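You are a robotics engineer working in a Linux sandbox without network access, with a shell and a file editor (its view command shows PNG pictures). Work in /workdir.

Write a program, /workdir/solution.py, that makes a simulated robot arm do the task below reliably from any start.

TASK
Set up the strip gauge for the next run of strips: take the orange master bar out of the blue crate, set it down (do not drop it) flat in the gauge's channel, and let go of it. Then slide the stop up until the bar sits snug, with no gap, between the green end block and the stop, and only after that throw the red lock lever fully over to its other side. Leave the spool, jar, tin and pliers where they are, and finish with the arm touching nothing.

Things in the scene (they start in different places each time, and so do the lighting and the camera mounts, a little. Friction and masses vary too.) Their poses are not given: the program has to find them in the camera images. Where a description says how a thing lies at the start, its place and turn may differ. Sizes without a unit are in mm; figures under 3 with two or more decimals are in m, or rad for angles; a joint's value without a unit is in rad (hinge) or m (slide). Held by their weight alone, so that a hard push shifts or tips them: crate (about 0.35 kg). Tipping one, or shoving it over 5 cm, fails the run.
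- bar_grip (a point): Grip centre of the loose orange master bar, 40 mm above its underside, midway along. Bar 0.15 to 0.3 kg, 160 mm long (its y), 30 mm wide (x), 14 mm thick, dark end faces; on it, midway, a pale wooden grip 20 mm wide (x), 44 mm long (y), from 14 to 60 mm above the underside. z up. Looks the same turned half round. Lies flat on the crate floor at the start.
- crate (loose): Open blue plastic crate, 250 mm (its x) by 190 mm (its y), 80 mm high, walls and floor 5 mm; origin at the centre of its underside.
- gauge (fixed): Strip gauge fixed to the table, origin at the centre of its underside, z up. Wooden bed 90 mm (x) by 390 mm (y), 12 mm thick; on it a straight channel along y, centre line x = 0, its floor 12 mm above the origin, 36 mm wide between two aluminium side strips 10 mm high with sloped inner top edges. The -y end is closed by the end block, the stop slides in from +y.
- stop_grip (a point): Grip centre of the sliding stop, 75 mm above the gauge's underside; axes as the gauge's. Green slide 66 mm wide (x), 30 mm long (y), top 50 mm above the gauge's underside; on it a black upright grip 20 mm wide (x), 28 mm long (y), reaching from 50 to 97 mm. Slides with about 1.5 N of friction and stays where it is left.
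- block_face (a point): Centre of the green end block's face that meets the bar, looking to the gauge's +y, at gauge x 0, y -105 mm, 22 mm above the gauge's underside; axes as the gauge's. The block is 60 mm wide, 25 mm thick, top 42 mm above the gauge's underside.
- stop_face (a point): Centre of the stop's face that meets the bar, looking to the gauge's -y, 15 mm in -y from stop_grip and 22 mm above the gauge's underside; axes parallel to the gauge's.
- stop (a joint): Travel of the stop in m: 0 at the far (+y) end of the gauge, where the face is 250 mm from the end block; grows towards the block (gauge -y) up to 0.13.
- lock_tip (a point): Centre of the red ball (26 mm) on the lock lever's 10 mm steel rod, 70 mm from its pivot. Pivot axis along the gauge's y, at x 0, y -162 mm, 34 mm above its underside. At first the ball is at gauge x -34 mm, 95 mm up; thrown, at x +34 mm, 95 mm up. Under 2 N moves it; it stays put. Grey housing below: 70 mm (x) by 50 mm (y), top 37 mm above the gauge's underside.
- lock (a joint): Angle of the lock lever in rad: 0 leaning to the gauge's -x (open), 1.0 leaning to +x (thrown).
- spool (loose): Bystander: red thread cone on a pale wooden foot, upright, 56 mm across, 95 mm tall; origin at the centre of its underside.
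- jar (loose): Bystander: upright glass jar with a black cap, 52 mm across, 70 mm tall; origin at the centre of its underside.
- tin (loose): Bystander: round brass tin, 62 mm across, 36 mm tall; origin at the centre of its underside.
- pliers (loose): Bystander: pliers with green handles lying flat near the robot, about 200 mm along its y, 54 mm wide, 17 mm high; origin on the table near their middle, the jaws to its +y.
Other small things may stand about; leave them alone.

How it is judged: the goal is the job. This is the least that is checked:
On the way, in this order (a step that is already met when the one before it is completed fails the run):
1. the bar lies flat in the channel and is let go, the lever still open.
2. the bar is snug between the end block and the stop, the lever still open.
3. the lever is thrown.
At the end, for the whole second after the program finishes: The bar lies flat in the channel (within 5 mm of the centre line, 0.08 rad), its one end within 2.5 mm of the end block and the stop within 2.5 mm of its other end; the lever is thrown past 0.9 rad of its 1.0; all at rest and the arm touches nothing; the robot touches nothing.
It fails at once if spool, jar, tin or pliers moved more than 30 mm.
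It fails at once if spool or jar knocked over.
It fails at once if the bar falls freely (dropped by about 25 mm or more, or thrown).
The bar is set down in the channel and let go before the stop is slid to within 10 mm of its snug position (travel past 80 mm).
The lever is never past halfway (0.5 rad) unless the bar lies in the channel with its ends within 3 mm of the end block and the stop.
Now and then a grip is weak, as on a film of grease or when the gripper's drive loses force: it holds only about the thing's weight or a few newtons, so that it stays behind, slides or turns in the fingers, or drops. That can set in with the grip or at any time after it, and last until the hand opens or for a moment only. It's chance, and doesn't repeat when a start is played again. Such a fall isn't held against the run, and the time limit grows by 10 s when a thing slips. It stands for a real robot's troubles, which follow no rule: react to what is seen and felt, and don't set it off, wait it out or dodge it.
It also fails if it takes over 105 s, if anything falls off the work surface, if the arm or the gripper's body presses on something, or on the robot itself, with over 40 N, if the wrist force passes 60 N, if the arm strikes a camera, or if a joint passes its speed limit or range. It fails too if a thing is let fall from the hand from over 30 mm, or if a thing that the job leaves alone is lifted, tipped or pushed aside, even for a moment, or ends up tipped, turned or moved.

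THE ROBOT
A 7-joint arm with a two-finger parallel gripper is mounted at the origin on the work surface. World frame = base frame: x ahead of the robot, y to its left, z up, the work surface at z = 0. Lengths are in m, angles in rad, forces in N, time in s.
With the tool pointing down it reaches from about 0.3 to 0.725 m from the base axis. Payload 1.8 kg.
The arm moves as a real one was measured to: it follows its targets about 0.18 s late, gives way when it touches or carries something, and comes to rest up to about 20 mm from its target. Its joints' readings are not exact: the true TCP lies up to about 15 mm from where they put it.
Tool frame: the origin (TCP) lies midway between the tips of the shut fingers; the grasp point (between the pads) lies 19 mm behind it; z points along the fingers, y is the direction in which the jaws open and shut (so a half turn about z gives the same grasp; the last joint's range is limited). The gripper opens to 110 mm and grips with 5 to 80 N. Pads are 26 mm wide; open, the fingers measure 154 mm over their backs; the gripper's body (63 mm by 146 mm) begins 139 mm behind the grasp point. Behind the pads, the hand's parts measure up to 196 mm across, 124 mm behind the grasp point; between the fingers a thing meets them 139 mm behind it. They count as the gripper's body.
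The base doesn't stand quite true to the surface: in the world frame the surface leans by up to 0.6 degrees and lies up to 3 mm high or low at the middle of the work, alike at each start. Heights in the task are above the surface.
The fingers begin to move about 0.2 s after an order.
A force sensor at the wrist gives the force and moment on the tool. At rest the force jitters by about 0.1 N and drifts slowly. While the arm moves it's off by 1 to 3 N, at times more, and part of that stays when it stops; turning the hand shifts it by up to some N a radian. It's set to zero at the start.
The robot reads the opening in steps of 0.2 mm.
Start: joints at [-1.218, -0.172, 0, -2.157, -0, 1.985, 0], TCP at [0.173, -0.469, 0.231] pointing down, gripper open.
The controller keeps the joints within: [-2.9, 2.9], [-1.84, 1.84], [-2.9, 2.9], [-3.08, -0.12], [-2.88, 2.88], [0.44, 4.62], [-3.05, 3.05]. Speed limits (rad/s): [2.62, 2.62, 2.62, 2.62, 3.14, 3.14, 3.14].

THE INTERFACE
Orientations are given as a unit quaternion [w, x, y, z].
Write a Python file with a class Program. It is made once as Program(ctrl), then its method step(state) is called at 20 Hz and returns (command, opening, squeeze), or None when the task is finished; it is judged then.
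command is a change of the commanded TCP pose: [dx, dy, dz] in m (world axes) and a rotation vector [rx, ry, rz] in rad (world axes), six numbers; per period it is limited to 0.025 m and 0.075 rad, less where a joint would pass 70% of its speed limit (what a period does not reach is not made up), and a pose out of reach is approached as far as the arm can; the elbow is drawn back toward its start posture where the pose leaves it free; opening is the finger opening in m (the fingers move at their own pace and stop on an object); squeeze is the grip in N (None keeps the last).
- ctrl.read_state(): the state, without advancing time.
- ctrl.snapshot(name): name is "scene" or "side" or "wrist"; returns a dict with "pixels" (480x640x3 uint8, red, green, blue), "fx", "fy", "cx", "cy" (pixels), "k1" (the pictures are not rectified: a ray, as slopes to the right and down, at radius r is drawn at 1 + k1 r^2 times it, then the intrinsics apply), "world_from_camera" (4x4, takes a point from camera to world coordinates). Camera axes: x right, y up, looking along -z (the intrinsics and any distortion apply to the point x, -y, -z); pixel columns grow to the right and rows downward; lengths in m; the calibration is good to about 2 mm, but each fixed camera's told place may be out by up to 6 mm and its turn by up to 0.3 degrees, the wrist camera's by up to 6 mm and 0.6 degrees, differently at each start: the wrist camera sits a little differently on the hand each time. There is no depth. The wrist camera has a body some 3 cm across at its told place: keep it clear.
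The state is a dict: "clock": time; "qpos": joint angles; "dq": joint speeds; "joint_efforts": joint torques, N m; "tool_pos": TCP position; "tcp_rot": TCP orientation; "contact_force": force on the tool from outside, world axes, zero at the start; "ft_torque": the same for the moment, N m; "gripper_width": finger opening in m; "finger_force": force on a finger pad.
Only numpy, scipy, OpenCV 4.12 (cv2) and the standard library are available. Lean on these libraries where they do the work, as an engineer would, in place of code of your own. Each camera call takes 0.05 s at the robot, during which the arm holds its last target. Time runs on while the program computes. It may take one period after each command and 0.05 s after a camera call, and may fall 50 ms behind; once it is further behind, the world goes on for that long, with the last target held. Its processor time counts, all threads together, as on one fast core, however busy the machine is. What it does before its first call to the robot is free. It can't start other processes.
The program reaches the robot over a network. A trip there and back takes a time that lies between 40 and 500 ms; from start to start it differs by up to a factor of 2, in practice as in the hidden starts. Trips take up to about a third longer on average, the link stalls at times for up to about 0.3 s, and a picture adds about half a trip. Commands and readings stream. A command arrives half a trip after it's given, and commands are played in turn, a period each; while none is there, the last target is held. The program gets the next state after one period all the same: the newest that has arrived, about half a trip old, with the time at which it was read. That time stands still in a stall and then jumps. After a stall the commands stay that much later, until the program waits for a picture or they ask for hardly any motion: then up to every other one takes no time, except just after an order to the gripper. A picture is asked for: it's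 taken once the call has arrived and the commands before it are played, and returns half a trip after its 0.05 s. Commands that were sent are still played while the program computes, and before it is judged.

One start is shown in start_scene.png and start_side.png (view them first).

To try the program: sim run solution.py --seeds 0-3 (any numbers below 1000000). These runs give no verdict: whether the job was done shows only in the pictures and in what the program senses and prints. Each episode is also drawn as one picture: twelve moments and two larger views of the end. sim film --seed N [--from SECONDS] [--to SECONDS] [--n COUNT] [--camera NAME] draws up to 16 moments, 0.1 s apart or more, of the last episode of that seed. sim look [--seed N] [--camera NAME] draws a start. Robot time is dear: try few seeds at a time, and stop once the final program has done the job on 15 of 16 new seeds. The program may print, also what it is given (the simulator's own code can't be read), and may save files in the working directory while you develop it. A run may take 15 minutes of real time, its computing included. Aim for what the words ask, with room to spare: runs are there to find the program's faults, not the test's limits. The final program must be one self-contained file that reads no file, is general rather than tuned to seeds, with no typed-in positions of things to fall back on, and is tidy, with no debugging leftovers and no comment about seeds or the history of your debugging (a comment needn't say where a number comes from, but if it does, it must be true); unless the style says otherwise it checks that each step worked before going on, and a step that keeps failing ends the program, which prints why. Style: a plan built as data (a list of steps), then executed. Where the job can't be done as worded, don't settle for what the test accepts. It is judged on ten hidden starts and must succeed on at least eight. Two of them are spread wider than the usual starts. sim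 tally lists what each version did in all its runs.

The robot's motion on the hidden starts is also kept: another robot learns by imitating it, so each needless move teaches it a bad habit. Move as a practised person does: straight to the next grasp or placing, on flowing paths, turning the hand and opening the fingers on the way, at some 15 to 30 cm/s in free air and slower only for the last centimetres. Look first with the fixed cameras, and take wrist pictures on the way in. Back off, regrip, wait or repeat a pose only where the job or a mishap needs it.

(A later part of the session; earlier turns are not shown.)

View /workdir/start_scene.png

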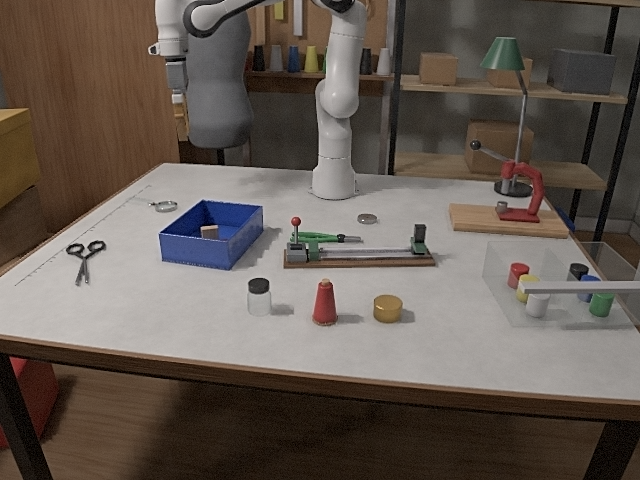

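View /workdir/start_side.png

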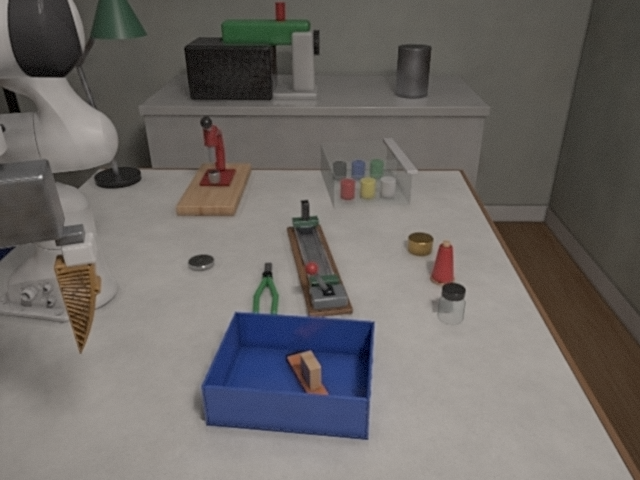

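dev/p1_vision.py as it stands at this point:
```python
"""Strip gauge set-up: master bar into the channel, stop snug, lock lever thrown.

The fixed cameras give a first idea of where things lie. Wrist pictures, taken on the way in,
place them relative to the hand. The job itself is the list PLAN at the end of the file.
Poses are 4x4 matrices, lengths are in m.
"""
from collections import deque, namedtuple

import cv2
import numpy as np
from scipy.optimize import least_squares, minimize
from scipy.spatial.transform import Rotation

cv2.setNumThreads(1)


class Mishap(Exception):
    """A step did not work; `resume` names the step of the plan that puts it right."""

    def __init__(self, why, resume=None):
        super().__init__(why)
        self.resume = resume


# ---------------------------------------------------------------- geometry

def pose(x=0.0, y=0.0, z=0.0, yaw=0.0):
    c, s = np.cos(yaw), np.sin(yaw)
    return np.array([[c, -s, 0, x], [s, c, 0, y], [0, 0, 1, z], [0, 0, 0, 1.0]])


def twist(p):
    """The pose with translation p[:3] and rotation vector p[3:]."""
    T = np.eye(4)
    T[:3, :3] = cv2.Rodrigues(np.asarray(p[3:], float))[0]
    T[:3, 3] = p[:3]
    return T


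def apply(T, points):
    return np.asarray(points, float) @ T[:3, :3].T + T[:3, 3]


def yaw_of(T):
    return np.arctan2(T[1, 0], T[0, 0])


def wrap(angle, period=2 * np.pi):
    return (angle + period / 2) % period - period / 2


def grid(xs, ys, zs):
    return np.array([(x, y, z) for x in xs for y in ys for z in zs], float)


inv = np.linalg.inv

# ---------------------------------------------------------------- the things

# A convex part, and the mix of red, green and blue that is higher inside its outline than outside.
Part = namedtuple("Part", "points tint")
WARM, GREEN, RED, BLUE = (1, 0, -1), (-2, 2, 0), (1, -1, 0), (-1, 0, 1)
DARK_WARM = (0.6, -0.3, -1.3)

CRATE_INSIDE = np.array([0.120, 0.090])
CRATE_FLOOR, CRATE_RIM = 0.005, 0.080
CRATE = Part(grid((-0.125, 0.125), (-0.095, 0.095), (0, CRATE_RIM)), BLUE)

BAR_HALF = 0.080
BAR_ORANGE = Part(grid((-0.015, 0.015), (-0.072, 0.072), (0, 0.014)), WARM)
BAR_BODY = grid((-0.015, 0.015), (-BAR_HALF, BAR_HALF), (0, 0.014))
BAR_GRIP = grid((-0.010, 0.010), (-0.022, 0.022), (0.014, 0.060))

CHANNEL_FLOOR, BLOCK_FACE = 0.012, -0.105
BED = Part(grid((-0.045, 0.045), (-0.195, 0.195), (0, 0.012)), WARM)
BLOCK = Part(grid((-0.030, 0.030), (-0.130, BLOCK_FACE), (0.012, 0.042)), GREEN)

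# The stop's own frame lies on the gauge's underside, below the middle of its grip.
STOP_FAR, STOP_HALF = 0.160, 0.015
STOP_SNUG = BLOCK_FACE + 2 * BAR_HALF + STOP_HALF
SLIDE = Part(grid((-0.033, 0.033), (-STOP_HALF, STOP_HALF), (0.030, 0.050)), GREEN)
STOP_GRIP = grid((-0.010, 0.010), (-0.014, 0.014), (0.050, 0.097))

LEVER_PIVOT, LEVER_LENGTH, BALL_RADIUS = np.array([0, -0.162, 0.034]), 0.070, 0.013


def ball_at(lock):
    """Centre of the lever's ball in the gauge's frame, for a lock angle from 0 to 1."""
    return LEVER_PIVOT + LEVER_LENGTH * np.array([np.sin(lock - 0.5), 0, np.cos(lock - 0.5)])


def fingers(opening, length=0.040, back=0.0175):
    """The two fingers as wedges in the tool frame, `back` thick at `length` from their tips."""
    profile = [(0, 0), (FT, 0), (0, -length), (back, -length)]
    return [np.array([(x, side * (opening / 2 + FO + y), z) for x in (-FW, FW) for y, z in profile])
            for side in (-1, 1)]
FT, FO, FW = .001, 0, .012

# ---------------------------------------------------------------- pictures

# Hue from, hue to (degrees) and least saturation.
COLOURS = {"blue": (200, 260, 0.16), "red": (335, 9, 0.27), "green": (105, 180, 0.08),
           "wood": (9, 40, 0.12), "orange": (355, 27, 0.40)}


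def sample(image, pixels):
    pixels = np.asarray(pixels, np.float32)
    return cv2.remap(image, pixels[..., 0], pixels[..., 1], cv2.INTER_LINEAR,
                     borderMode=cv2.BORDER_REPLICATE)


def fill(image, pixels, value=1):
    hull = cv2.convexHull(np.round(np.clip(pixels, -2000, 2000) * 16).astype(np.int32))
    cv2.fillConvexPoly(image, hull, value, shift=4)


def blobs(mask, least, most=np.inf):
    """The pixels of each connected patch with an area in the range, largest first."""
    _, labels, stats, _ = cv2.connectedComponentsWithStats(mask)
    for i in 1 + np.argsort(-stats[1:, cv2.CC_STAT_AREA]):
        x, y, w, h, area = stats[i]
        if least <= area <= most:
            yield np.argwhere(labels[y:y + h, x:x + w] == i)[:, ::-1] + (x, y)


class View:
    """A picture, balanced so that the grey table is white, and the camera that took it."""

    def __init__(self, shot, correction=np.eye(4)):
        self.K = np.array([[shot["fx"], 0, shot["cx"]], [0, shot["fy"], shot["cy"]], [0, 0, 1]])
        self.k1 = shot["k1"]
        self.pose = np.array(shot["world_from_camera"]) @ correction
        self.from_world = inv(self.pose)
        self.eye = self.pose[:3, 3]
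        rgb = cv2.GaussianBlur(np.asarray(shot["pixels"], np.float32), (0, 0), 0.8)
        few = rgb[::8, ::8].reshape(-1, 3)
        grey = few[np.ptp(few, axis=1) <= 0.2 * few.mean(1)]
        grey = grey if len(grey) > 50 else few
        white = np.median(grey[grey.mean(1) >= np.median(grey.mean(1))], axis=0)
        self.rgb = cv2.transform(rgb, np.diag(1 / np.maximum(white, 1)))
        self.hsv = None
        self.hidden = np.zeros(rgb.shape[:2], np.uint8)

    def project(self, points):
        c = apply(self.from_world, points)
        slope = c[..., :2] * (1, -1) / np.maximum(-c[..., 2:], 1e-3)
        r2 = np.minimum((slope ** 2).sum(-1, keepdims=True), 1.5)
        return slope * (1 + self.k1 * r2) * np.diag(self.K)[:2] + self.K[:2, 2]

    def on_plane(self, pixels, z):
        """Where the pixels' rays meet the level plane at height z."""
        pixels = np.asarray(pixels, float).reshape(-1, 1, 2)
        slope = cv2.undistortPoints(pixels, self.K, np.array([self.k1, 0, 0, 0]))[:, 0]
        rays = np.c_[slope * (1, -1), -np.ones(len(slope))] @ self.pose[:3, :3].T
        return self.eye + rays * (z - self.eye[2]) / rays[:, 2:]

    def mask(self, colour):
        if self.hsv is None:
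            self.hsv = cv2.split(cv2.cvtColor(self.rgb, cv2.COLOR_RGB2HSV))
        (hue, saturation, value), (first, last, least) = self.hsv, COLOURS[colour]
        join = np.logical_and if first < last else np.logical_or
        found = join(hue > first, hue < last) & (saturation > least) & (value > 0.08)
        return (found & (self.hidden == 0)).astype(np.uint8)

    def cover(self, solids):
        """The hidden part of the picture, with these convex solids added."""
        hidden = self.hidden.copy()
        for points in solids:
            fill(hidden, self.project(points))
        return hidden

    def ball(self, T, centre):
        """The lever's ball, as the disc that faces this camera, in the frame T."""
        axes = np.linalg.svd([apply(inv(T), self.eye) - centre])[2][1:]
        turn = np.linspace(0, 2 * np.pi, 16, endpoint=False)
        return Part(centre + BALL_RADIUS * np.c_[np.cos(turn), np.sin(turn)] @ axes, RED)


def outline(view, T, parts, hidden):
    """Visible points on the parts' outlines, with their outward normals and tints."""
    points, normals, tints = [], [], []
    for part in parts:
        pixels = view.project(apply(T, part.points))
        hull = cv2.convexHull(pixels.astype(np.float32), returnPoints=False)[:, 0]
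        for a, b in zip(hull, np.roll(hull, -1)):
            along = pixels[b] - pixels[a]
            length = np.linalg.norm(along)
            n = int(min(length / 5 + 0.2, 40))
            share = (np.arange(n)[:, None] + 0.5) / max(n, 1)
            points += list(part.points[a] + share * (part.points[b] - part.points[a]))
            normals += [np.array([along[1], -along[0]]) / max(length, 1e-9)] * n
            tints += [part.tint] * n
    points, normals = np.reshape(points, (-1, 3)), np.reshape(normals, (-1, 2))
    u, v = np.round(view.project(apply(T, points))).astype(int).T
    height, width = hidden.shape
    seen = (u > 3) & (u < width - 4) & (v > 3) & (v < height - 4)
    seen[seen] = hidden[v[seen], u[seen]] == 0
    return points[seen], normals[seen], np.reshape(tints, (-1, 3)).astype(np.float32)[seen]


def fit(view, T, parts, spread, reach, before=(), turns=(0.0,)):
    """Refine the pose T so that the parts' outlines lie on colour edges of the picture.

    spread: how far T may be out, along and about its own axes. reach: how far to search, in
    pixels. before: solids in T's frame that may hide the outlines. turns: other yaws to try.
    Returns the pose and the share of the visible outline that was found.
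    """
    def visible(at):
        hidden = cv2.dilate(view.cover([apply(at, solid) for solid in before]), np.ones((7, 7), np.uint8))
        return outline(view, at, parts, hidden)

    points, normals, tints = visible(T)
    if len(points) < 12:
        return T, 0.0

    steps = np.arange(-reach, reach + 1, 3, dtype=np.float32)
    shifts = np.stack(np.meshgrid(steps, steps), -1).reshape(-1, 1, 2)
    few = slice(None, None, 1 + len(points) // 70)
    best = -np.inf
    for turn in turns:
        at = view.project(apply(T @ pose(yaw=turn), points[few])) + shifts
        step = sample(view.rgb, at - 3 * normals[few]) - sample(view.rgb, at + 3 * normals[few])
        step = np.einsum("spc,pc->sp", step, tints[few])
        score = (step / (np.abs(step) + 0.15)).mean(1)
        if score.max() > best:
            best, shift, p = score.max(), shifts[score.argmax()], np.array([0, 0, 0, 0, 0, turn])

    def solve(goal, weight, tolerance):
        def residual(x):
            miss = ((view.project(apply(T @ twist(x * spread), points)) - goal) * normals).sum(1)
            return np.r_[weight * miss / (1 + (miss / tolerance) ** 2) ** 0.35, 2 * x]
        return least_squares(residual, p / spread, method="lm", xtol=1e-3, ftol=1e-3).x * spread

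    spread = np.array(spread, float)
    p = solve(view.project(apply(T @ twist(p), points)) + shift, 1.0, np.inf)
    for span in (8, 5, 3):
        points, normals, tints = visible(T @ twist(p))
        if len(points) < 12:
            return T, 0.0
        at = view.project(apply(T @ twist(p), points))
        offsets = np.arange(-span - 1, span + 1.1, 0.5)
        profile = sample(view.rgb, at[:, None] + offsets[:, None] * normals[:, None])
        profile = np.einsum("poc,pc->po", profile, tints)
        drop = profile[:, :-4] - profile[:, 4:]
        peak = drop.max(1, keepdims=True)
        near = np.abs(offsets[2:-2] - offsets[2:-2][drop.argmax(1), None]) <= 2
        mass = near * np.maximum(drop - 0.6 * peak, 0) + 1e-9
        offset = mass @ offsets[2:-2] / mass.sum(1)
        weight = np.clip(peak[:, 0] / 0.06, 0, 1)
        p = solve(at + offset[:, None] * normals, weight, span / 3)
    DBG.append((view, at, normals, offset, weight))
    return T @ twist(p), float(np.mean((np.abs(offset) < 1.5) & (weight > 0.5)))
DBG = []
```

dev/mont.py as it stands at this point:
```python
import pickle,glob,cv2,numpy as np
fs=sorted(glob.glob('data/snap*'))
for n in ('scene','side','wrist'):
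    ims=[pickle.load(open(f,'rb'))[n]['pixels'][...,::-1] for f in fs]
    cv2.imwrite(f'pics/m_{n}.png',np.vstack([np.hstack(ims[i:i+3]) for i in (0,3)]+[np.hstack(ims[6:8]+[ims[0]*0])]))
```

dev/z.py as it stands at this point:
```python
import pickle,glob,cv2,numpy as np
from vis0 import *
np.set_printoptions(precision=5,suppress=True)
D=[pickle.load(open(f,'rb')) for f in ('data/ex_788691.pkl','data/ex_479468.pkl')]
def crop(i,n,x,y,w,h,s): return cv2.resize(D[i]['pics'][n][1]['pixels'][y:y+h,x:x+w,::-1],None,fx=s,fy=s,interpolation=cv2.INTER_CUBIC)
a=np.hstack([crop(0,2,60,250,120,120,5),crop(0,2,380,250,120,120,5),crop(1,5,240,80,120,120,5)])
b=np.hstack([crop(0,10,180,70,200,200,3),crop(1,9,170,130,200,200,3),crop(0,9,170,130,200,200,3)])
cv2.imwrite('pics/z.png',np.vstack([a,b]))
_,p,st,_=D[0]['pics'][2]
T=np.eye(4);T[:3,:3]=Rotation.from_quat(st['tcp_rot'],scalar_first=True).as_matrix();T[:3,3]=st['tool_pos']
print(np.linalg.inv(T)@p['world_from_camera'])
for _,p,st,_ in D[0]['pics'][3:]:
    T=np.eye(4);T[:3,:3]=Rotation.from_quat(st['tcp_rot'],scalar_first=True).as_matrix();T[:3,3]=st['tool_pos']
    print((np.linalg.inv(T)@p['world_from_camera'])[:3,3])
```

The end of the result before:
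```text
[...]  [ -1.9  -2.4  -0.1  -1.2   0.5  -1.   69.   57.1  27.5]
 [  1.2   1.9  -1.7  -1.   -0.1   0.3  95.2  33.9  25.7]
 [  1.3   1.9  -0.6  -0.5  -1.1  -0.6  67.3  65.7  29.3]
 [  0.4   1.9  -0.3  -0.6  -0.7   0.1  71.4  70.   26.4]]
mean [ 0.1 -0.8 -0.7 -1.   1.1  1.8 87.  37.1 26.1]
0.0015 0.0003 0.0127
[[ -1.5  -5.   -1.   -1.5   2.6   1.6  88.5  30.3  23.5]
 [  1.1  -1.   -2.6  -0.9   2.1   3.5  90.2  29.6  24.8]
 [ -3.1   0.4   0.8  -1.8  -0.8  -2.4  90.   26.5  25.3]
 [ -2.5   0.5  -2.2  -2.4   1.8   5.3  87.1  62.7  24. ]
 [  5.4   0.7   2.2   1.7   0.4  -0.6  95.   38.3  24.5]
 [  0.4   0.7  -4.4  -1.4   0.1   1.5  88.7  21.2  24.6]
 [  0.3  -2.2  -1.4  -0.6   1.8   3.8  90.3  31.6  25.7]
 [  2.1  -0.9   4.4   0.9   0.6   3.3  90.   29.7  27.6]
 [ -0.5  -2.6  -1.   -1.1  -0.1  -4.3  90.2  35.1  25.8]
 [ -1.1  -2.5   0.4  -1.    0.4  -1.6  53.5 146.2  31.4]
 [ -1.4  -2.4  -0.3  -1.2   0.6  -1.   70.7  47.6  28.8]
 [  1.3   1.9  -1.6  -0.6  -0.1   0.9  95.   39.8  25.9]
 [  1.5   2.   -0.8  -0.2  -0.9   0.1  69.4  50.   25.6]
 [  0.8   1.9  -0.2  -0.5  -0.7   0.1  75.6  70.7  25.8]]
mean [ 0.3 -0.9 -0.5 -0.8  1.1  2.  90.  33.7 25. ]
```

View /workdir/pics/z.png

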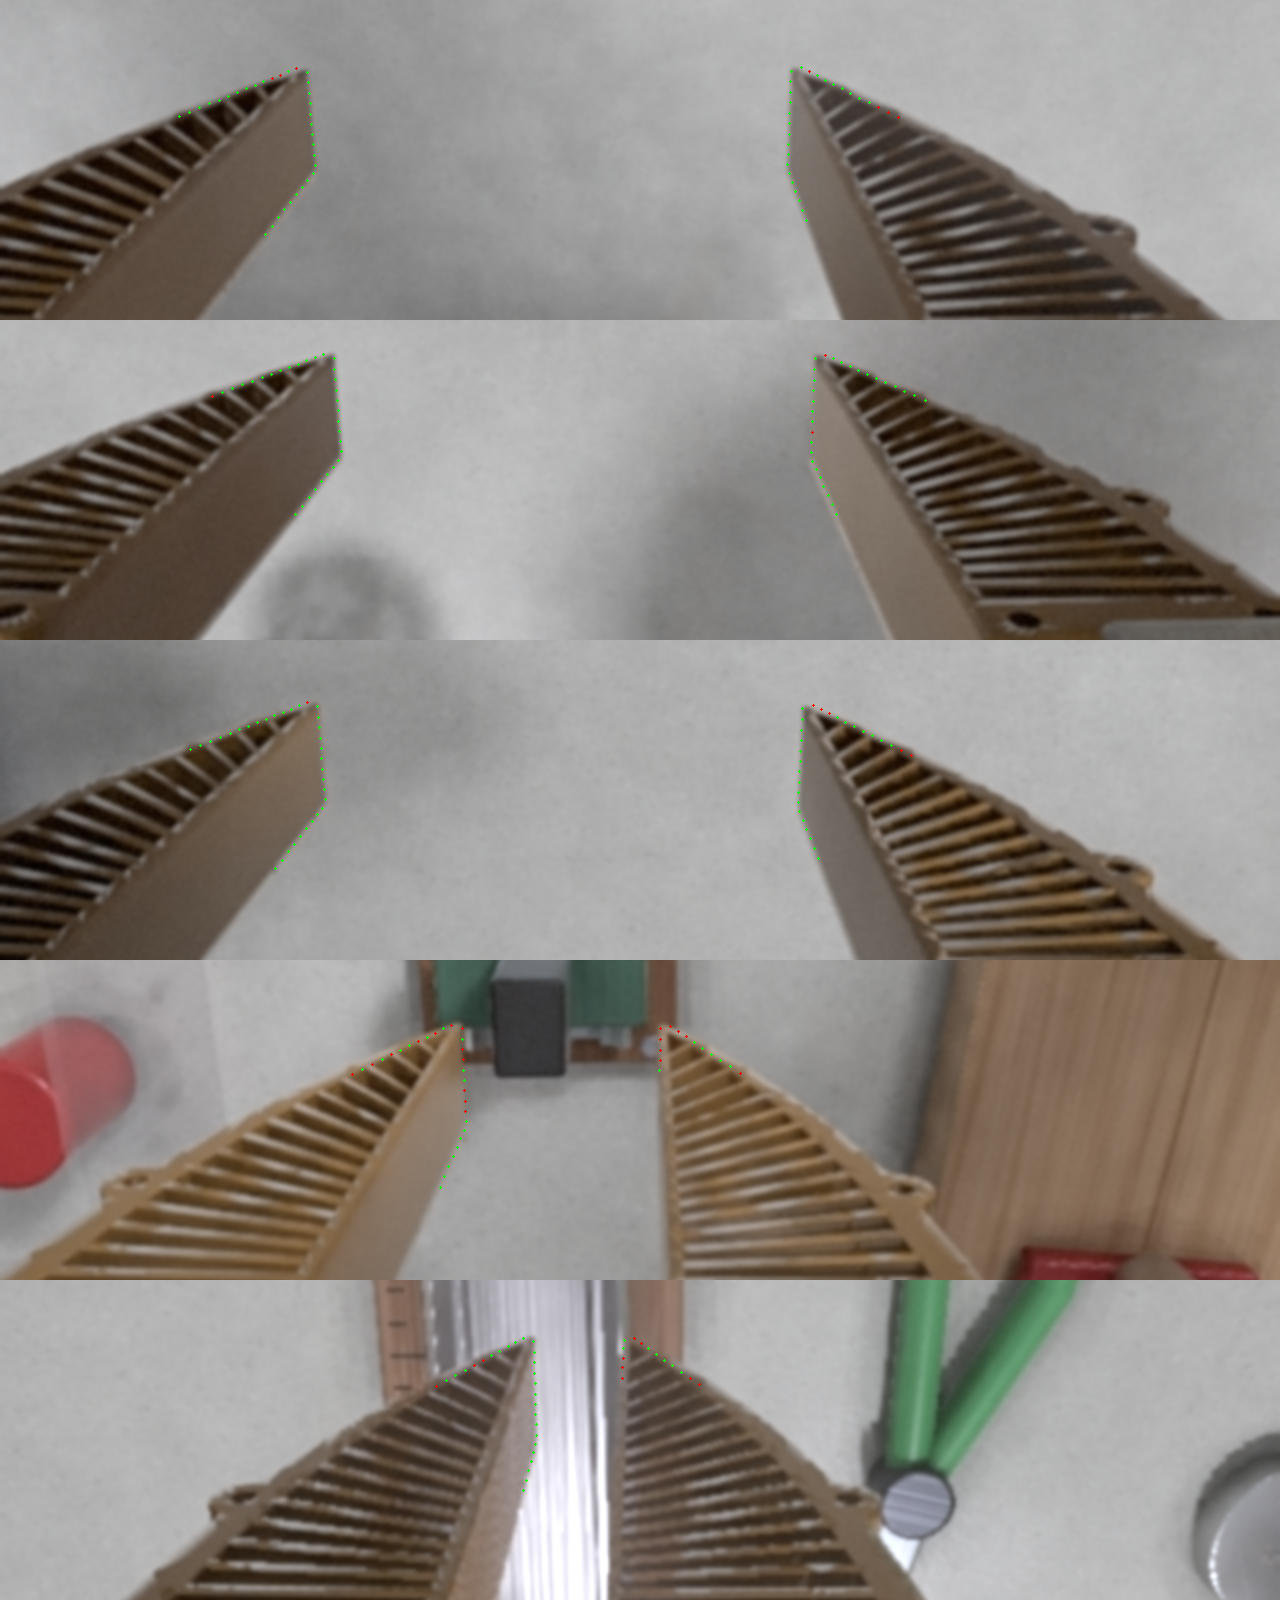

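```bash
cd /workdir; python3 - <<'E'
s=open('dev/p1_vision.py').read()
s=s.replace("""    profile = [(0, 0), (FT, 0), (0, -length), (back, -length)]
    return [np.array([(x, side * (opening / 2 + FO + y), z) for x in (-FW, FW) for y, z in profile])
            for side in (-1, 1)]
FT, FO, FW = .001, 0, .012
""","""    profile = [(0.0003, 0), (0.0018, 0), (0.0003, -length), (back, -length)]
    return [np.array([(x, side * (opening / 2 + y), z) for x in (-0.0127, 0.0127) for y, z in profile])
            for side in (-1, 1)]
""").replace("back=0.0175","back=0.0178")
s=s.replace("    DBG.append((view, at, normals, offset, weight))\n","").replace("DBG = []\n","")
s+='''

def polish(cost, start, step):
    """Minimise a cost of (x, y, yaw) that has no useful gradient."""
    simplex = start + np.vstack([np.zeros(3), np.diag([step, step, 10 * step])])
    return minimize(cost, start, method="Nelder-Mead",
                    options={"initial_simplex": simplex, "xatol": 3e-3, "fatol": 5e-3, "maxfev": 90})


def find_crate(view):
    """The crate's pose, from the outline of the largest blue patch."""
    patch = next(blobs(cv2.morphologyEx(view.mask("blue"), cv2.MORPH_OPEN, np.ones((3, 3))), 2000), None)
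    if patch is None:
        raise Mishap("no crate in view")
    turn = np.linspace(0, 2 * np.pi, 36, endpoint=False)
    directions = np.array([np.cos(turn), np.sin(turn)])
    extent = (cv2.convexHull(patch.astype(np.int32))[:, 0] @ directions).max(0)

    def residual(p):
        return (view.project(apply(pose(p[0], p[1], 0, p[2]), CRATE.points)) @ directions).max(0) + p[3] - extent

    x, y, _ = view.on_plane(patch.mean(0), CRATE_RIM / 2)[0]
    best = min((least_squares(residual, [x, y, yaw, 1], loss="soft_l1", x_scale=[0.01, 0.01, 0.1, 1], max_nfev=15)
                for yaw in np.arange(4) * np.pi / 4), key=lambda r: r.cost).x
    return pose(best[0], best[1], 0, best[2])


def find_bar_in_crate(view, crate):
    """The bar's pose, from the warm-coloured pixels seen through the crate's opening."""
    window = np.zeros_like(view.hidden)
    fill(window, view.project(apply(crate, grid(*np.outer(CRATE_INSIDE, (-1, 1)), [CRATE_RIM]))))
    x, y, w, h = cv2.boundingRect(window)
    window, rgb = window[y:y + h, x:x + w] > 0, view.rgb[y:y + h, x:x + w]
    warm = window & (rgb[..., 0] > 1.2 * rgb[..., 2])
    if warm.sum() < 60:
        raise Mishap("no bar to be seen in the crate")

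    def cost(p):
        T = pose(p[0], p[1], CRATE_FLOOR, p[2])
        drawn = np.zeros(warm.shape, np.uint8)
        for solid in (BAR_ORANGE.points, BAR_GRIP):
            pixels = view.project(apply(T, solid)) - (x, y)
            fill(drawn, pixels, 2)          # side faces may be of any colour
            fill(drawn, pixels[1::2], 1)    # top faces must be warm
        wrong = np.count_nonzero(np.where(warm, drawn == 0, window & (drawn == 1)))
        outside = np.abs(apply(inv(crate) @ T, BAR_BODY)[:, :2]) - CRATE_INSIDE
        return wrong / warm.sum() + 10 * max(outside.max() - 0.005, 0)

    middle = np.argwhere(warm).mean(0)[::-1] + (x, y)
    starts = [(*view.on_plane(middle, z)[0, :2], yaw)
              for z in (0.015, 0.03, 0.045, 0.06) for yaw in np.arange(0, np.pi, 0.15)]
    best = min((polish(cost, p, 0.012) for p in sorted(starts, key=cost)[:6]), key=lambda r: r.fun).x
    return pose(best[0], best[1], CRATE_FLOOR, best[2])


def bar_guesses(view, floor):
    """Poses of the bar suggested by orange patches, were it lying at the height `floor`."""
    for patch in blobs(cv2.morphologyEx(view.mask("orange"), cv2.MORPH_CLOSE, np.ones((5, 5))), 80, 25000):
        flat = view.on_plane(cv2.convexHull(patch.astype(np.int32)), floor + 0.014)[:, :2]
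        (x, y), (a, b), degrees = cv2.minAreaRect(flat.astype(np.float32))
        if 0.035 < max(a, b) < 0.22 and 0.018 < min(a, b) < 0.08:
            T = pose(x, y, floor, np.radians(degrees) + (np.pi / 2 if a > b else 0))
            short = BAR_ORANGE.points[:, 1].max() - max(a, b) / 2
            yield from [T @ pose(y=dy) for dy in ((-short, short) if short > 0.015 else (0,))]


def find_gauge(views):
    """The gauge's pose: around a red ball, the yaw at which bed and block show their colours."""
    marks = {"wood": grid((-0.04, 0.04), np.linspace(-0.1, 0.185, 16), [0.012]),
             "green": grid(np.linspace(-0.022, 0.022, 5), [-0.117], [0.042]),
             "red": ball_at(0)[None]}
    maps = [(view, points, cv2.GaussianBlur(view.mask(colour).astype(np.float32), (0, 0), 2))
            for view in views for colour, points in marks.items()]

    def at_ball(p):
        return pose(p[0], p[1], 0, p[2]) @ pose(*-ball_at(0)[:2])

    def costs(candidates):
        Ts = np.array([at_ball(p) for p in candidates])
        return -sum(np.log(0.1 + sample(seen, view.project(
            points @ Ts[:, :3, :3].transpose(0, 2, 1) + Ts[:, None, :3, 3])).mean(1)) for view, points, seen in maps)

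    balls = [view.on_plane(patch.mean(0), ball_at(0)[2])[0, :2]
             for view in views for patch in blobs(view.mask("red"), 25, 400)]
    starts = [(x, y, yaw) for x, y in balls if 0.2 < np.hypot(x, y) < 0.85 and x > 0
              for yaw in np.arange(-np.pi, np.pi, 0.03)]
    best = polish(lambda p: costs([p])[0], starts[np.argmin(costs(starts))], 0.004) if starts else None
    if best is None or best.fun > 6:
        raise Mishap("no gauge in view")
    return at_ball(best.x)


def mount_correction(shot, mount, opening):
    """How the wrist camera really sits, from where the fingertips show in its picture."""
    view = View(shot)
    tips = [apply(inv(mount), finger) for finger in fingers(opening)]
    roots = [apply(inv(mount), finger[finger[:, 2] < 0] - (0, 0, 0.002)) for finger in fingers(opening)]
    T, found = fit(view, view.pose, [Part(tip, DARK_WARM) for tip in tips], [0.004] * 3 + [0.006] * 3, 21, roots)
    if found < 0.5:
        raise Mishap("the fingertips do not show in the wrist picture")
    return inv(T) @ view.pose
'''
open('dev/p1_vision.py','w').write(s)
E
cat > dev/t6.py <<'E'
import pickle,glob,time
from p1_vision import *
np.set_printoptions(precision=1,suppress=True,linewidth=200)
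M=np.array([[-0.00038,0.97221,0.23409,0.07848],[1,0.00035,0.00018,0.01572],[0.0001,0.23409,-0.97221,-0.22194],[0,0,0,1]])
def six(T): return np.r_[T[:3,3],cv2.Rodrigues(T[:3,:3])[0][:,0]]*1e3
def draw(v,items):
    im=cv2.resize((np.clip(v.rgb/1.4,0,1)[...,::-1]*255).astype(np.uint8),None,fx=2,fy=2)
    for T,P in items:
        h=cv2.convexHull(((v.project(apply(T,P))*2+.5)*16).astype(np.int32)); cv2.polylines(im,[h],True,(0,255,255),1,cv2.LINE_AA,4)
    return im
if __name__=='__main__':
  for f in sorted(glob.glob('data/snap*')):
    d=pickle.load(open(f,'rb')); t=time.time(); V=[View(d['scene']),View(d['side'])]; C=find_crate(V[1]);B=find_bar_in_crate(V[1],C);G=find_gauge(V)
    print(six(C),six(inv(C)@B),six(G),time.time()-t)
  ims=[]
  for f in ('data/ex_788691.pkl','data/ex_479468.pkl'):
    d=pickle.load(open(f,'rb')); P={p[0]:p for p in d['pics']}
    V=[View(P[n][1]) for n in ('scene','side')]; C=find_crate(V[1]);B=find_bar_in_crate(V[1],C);G=find_gauge(V); print('coarse',six(inv(C)@B),six(G))
    cor=mount_correction(P['start'][1],M,.1105)
    for n in list(P)[3:]:
        t=time.time();v=View(P[n][1],cor); tool=P[n][1]['world_from_camera']@inv(M)
        v.hidden=v.cover([apply(tool,x) for x in fingers(P[n][2]['gripper_width'],.14,.06)])
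        if n[:3]=='bar':
            c,qc=fit(v,C,[CRATE],[.01]*3+[.01,.01,.04],45)
            b,q=fit(v,B,[BAR_ORANGE],[.015]*3+[.015,.015,.1],48,[BAR_GRIP],np.arange(-.2,.21,.05))
            print(n,six(inv(B)@b),round(q,2),six(inv(C)@c),round(qc,2),six(inv(c)@b),[six(inv(b)@g) for g in bar_guesses(v,.005)],round(time.time()-t,3))
            if n=='bar1': ims.append(draw(v,[(b,BAR_ORANGE.points),(b,BAR_BODY),(b,BAR_GRIP[1::2]),(c,CRATE.points)])[100:860,350:750])
        else:
            ba=v.ball(G,ball_at(0))
            g,q=fit(v,G,[BED,BLOCK,ba],[.015]*3+[.01,.01,.03],48,[BLOCK.points*[.9,1,1]+[0,0,0]][:0]); it=[(g,BED.points),(g,BLOCK.points),(g,ba.points)]
            s,qs=fit(v,g@pose(y=.155),[SLIDE],[.002,.02,.002,.003,.003,.005],30,[STOP_GRIP]); it+=[(s,SLIDE.points),(s,STOP_GRIP[1::2])]
            print(n,six(inv(G)@g),round(q,2),six(inv(g)@s),round(qs,2),round(time.time()-t,3))
            if n in('g1','stop','lever'): ims.append(draw(v,it)[:760,350:750])
  cv2.imwrite('pics/z.png',np.vstack([np.hstack(ims[:4]),np.hstack(ims[4:])]))
E
python3 dev/t6.py
```

View /workdir/pics/z.png

```text
[ 639.1 -233.8    0.     0.     0.   182.7] [ 24.5  14.2   5.    0.    0.  773.7] [621.  170.1   0.    0.    0.  147.5] 0.30076003074645996
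[ 469.6 -124.7    0.     0.     0.   135. ] [ 10.1  -1.5   5.    0.    0.  116.2] [662.3  86.5   0.    0.    0.   55. ] 0.2192847728729248
[ 544.5 -225.1    0.     0.     0.  -107.7] [  -5.8    1.3    5.     0.     0.  2954.1] [ 619.8  135.6    0.     0.     0.  -174.2] 0.2351694107055664
[ 661.9 -255.     0.     0.     0.  -359.7] [   3.7  -10.6    5.     0.     0.  3079.7] [ 512.4  103.6    0.     0.     0.  -102.5] 0.21704912185668945
[ 625.7 -169.9    0.     0.     0.  2977.8] [   22.2    27.5     5.      0.      0.  -1834.5] [546.6 201.8   0.    0.    0.  128.9] 0.23489093780517578
[ 538.4 -308.9    0.     0.     0.    66. ] [   1.4   68.9    5.     0.     0.  1516.2] [509.2 206.5   0.    0.    0.  -24.6] 0.21316218376159668
[ 470.7 -251.     0.     0.     0.  -363. ] [  -0.5    3.8    5.     0.     0.  1917.7] [ 628.6   99.1    0.     0.     0.  -117.9] 0.22092509269714355
[ 555.4 -321.6    0.     0.     0.   -70.4] [-51.4  -1.6   5.    0.    0.  327.9] [ 637.4   82.4    0.     0.     0.  -186. ] 0.24234533309936523
coarse [ -10.7   68.3    5.     0.     0.  1589.4] [428.8 290.4   0.    0.    0.  130.5]
bar0 [-0.  0.  0.  0.  0.  0.] 0.0 [ 6.9 -2.1 -1.1 -0.2  0.3 24.2] 0.96 [ -15.9   70.8    6.2   -0.1   -0.4 1565.2] [array([-4. , -6.7, -0. ,  0. ,  0. , 22.4]), array([246.7, -24.5,  -0. ,   0. ,   0. ,  65.1]), array([243. ,  32.8,  -0. ,   0. ,   0. ,  65.1])] 0.088
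bar1 [-0.  0.  0.  0.  0.  0.] 0.0 [ 6.6 -2.3 -2.1 -0.7  0.2 24.4] 0.93 [ -15.7   70.9    7.1    0.4   -0.7 1565. ] [array([-3.5, -6.9, -0. ,  0. ,  0. , 23.7]), array([245.6, -25.6,  -0. ,   0. ,   0. , 148.2]), array([237. ,  31.4,  -0. ,   0. ,   0. , 148.2])] 0.091
bar2 [-0.  0.  0.  0.  0.  0.] 0.0 [ 6.5 -1.7 -1.3 -1.3 -0.1 25.6] 1.0 [ -15.4   70.3    6.4    1.1   -1.  1563.8] [array([-3.1, -7.4, -0. ,  0. ,  0. , 24.1])] 0.089
g0 [ 8.4  1.   0.  -4.1 -9.2 19. ] 0.96 [ -0.4 160.5  -0.1   0.   -0.1   0. ] 1.0 0.059
g1 [ 7.1  2.3 -0.5 -5.9 -8.1 19.5] 0.92 [  0. 155.   0.   0.   0.   0.] 0.0 0.045
g2 [ 7.5  2.6 -0.4 -5.1 -7.9 19.4] 0.77 [ -0. 155.  -0.   0.   0.   0.] 0.0 0.045
stop [13.   4.3  0.1 -0.5 -0.3 19.5] 0.88 [ -1.  156.9  -0.1   0.   -0.2   0.3] 0.83 0.057
lever [  5.5   0.2  -0.7  -3.4 -13.7  19.9] 0.79 [ -0. 155.   0.   0.   0.   0.] 0.0 0.049
coarse [ 18.4   0.8   5.    0.    0.  682.4] [479.   80.1   0.    0.    0.  126.6]
bar0 [-0. -0. -0.  0.  0.  0.] 0.0 [  2.2 -14.5   3.4 -18.8   0.5  18.7] 0.87 [ 16.5  15.    1.9  17.9  -6.9 663.7] [array([-2.9, -4.2,  0. ,  0. ,  0. , -8. ])] 0.09
bar1 [-0. -0. -0.  0.  0.  0.] 0.0 [  1.9 -14.7   3.7 -21.    1.3  18. ] 0.99 [ 16.8  15.3   1.7  19.7  -8.4 664.3] [array([ -3.4,  -3.9,   0. ,   0. ,   0. , -11.8])] 0.098
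bar2 [-0. -0. -0.  0.  0.  0.] 0.0 [  2.2 -14.    3.5 -21.9  -0.4  19.6] 0.86 [ 16.5  14.5   1.8  21.2  -7.  662.8] [array([ -2.6,  -3.5,   0. ,   0. ,   0. , -12.8])] 0.104
g0 [13.2 -8.7  1.6 -5.5 -5.8 17.9] 0.89 [ -0.3 163.1   0.   -0.   -0.    0.1] 0.83 0.058
g1 [12.5 -6.1  1.4 -7.3 -5.5 20.5] 0.87 [  0. 155.   0.   0.   0.   0.] 0.0 0.04
g2 [13.1 -9.4  2.  -2.8 -5.2 21.1] 0.9 [  0.  152.5  -0.    0.    0.    0. ] 0.0 0.059
stop [19.2 -5.4  2.7 -1.5  0.1 21.2] 0.88 [ -0.9 163.2  -0.9   0.1  -0.2   0.3] 0.68 0.055
lever [  9.9  -9.5  -0.2 -19.1 -12.8  19.2] 0.83 [  0. 155.   0.   0.   0.   0.] 0.0 0.041
```

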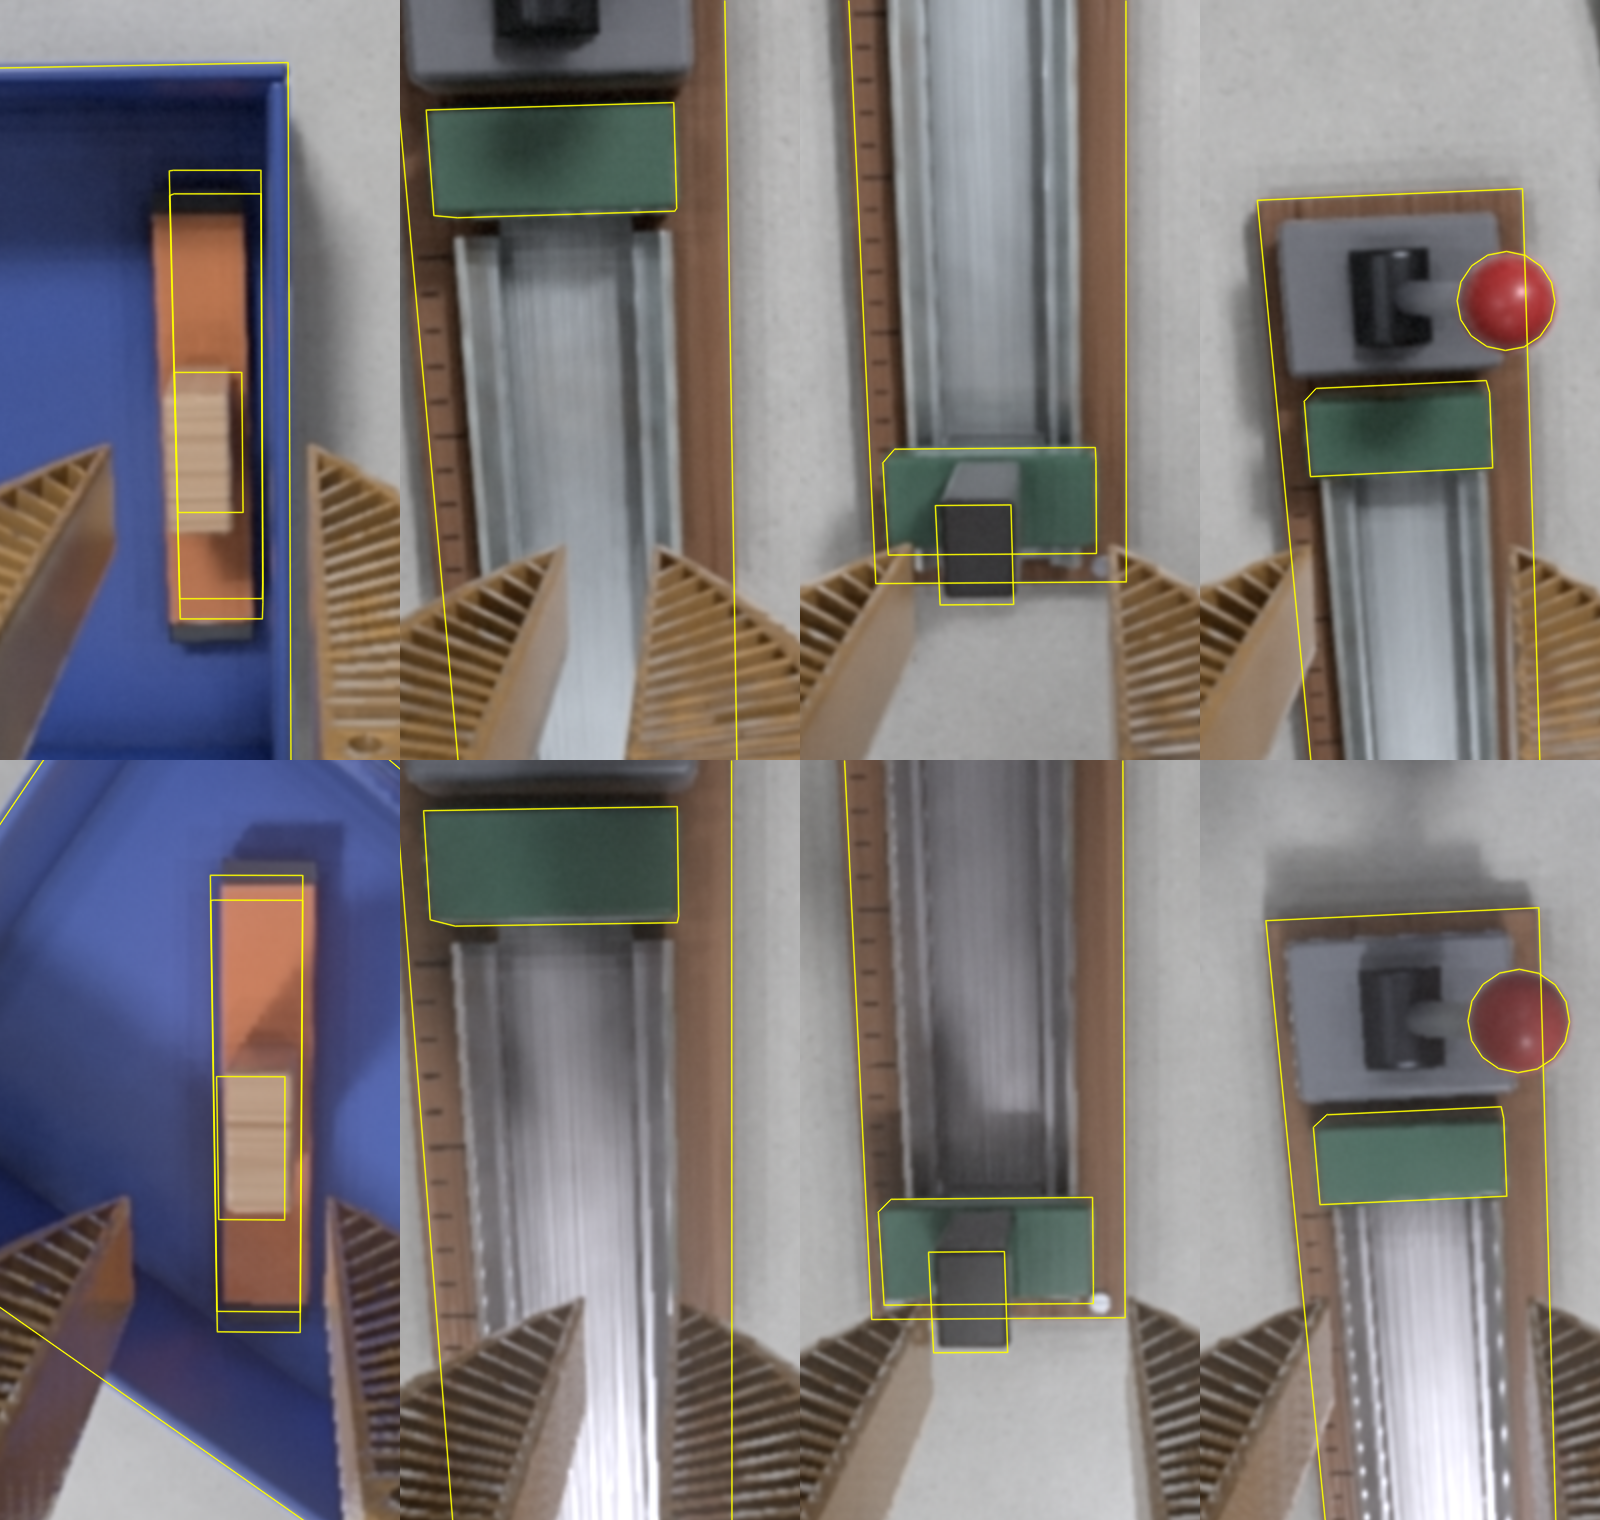

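```bash
cd /workdir; python3 - <<'E'
s=open('dev/p1_vision.py').read()
s=s.replace("""            miss = ((view.project(apply(T @ twist(x * spread), points)) - goal) * normals).sum(1)
            return np.r_[weight * miss / (1 + (miss / tolerance) ** 2) ** 0.35, 2 * x]
        return least_squares(residual, p / spread, method="lm", xtol=1e-3, ftol=1e-3).x * spread
""","""            miss = ((view.project(apply(T @ twist(p + x * spread), points)) - goal) * normals).sum(1)
            return np.r_[weight * miss / (1 + (miss / tolerance) ** 2) ** 0.35, 2 * (p / spread + x)]
        return p + spread * least_squares(residual, np.zeros(6), xtol=1e-3, ftol=1e-3, max_nfev=12).x
""")
open('dev/p1_vision.py','w').write(s)
E
python3 dev/t6.py | tail -18 | cut -c1-170
```

View /workdir/pics/z.png

```text
coarse [ -10.7   68.3    5.     0.     0.  1589.4] [428.8 290.4   0.    0.    0.  130.5]
bar0 [-4.5 -7.1  3.6 -0.6  2.2 14.5] 1.0 [ 6.9 -2.1 -1.1 -0.2  0.3 24.2] 0.96 [  -8.8   66.2    9.8   -2.3    0.9 1579.7] [array([ 0.5,  0.4, -3.6,  0.6, -2.2,  8. ]), ar
bar1 [-4.4 -6.7  4.9  0.1 -0.3 15.5] 1.0 [ 6.6 -2.3 -2.1 -0.7  0.2 24.4] 0.93 [  -8.9   66.5   12.1    0.7   -0.9 1580.5] [array([ 0.8, -0.2, -4.9, -0.1,  0.3,  8.2]), ar
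bar2 [-3.8 -6.6  5.1  0.1  0.4 16.4] 1.0 [ 6.5 -1.7 -1.3 -1.3 -0.1 25.6] 1.0 [  -8.9   66.5   11.6    0.8   -0.5 1580.2] [array([ 0.6, -0.8, -5.1, -0.1, -0.4,  7.7])] 0.0
g0 [ 8.4  1.   0.1 -4.  -9.  19.1] 0.96 [ -0.4 160.5  -0.1   0.   -0.1   0. ] 1.0 0.059
g1 [ 7.1  2.3 -0.5 -5.9 -8.  19.5] 0.92 [ -0. 155.   0.   0.   0.   0.] 0.0 0.044
g2 [ 7.5  2.6 -0.4 -5.1 -7.9 19.4] 0.77 [ -0. 155.  -0.   0.   0.   0.] 0.0 0.043
stop [13.   4.3  0.1 -0.5 -0.3 19.5] 0.88 [ -1.  156.9  -0.1   0.   -0.2   0.3] 0.83 0.061
lever [  5.5   0.2  -0.7  -3.3 -13.5  20. ] 0.77 [  0. 155.   0.   0.   0.   0.] 0.0 0.042
coarse [ 18.4   0.8   5.    0.    0.  682.4] [479.   80.1   0.    0.    0.  126.6]
bar0 [-3.1 -5.1  5.5 -1.4  3.1 -7.5] 1.0 [  2.2 -14.5   3.4 -18.9   0.6  18.7] 0.87 [ 17.2   8.9   7.3  15.6  -4.4 656.3] [array([ 0.2,  1. , -5.5,  1.5, -3.1, -0.5])] 0.
bar1 [-3.3 -5.1  5.7 -2.9 -0.1 -9.2] 1.0 [  1.9 -14.7   3.7 -21.1   1.6  18.2] 0.99 [ 17.3   9.1   7.2  17.   -9.7 655. ] [array([-0.1,  1.2, -5.7,  2.9,  0.1, -2.6])] 0.
bar2 [-2.7 -4.3  4.8 -3.2 -0.3 -7.4] 1.0 [  2.2 -14.    3.5 -21.9  -0.6  19.5] 0.86 [ 17.    9.3   6.5  18.3  -8.1 655.4] [array([ 0.1,  0.8, -4.8,  3.2,  0.3, -5.4])] 0.
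g0 [13.2 -8.7  1.6 -5.5 -5.8 17.9] 0.89 [ -0.3 163.1   0.   -0.   -0.    0.1] 0.83 0.067
g1 [12.5 -6.1  1.4 -7.3 -5.5 20.5] 0.87 [  0. 155.   0.   0.   0.   0.] 0.0 0.049
g2 [13.1 -9.4  2.  -2.8 -5.2 21.1] 0.9 [  0.  148.   -0.1   0.    0.   -0. ] 0.0 0.063
stop [19.2 -5.4  2.7 -1.5  0.1 21.2] 0.88 [ -0.9 163.2  -0.9   0.1  -0.2   0.3] 0.68 0.065
lever [  9.9  -9.5  -0.2 -19.1 -12.8  19.3] 0.83 [  0. 155.   0.   0.   0.   0.] 0.0 0.047
```

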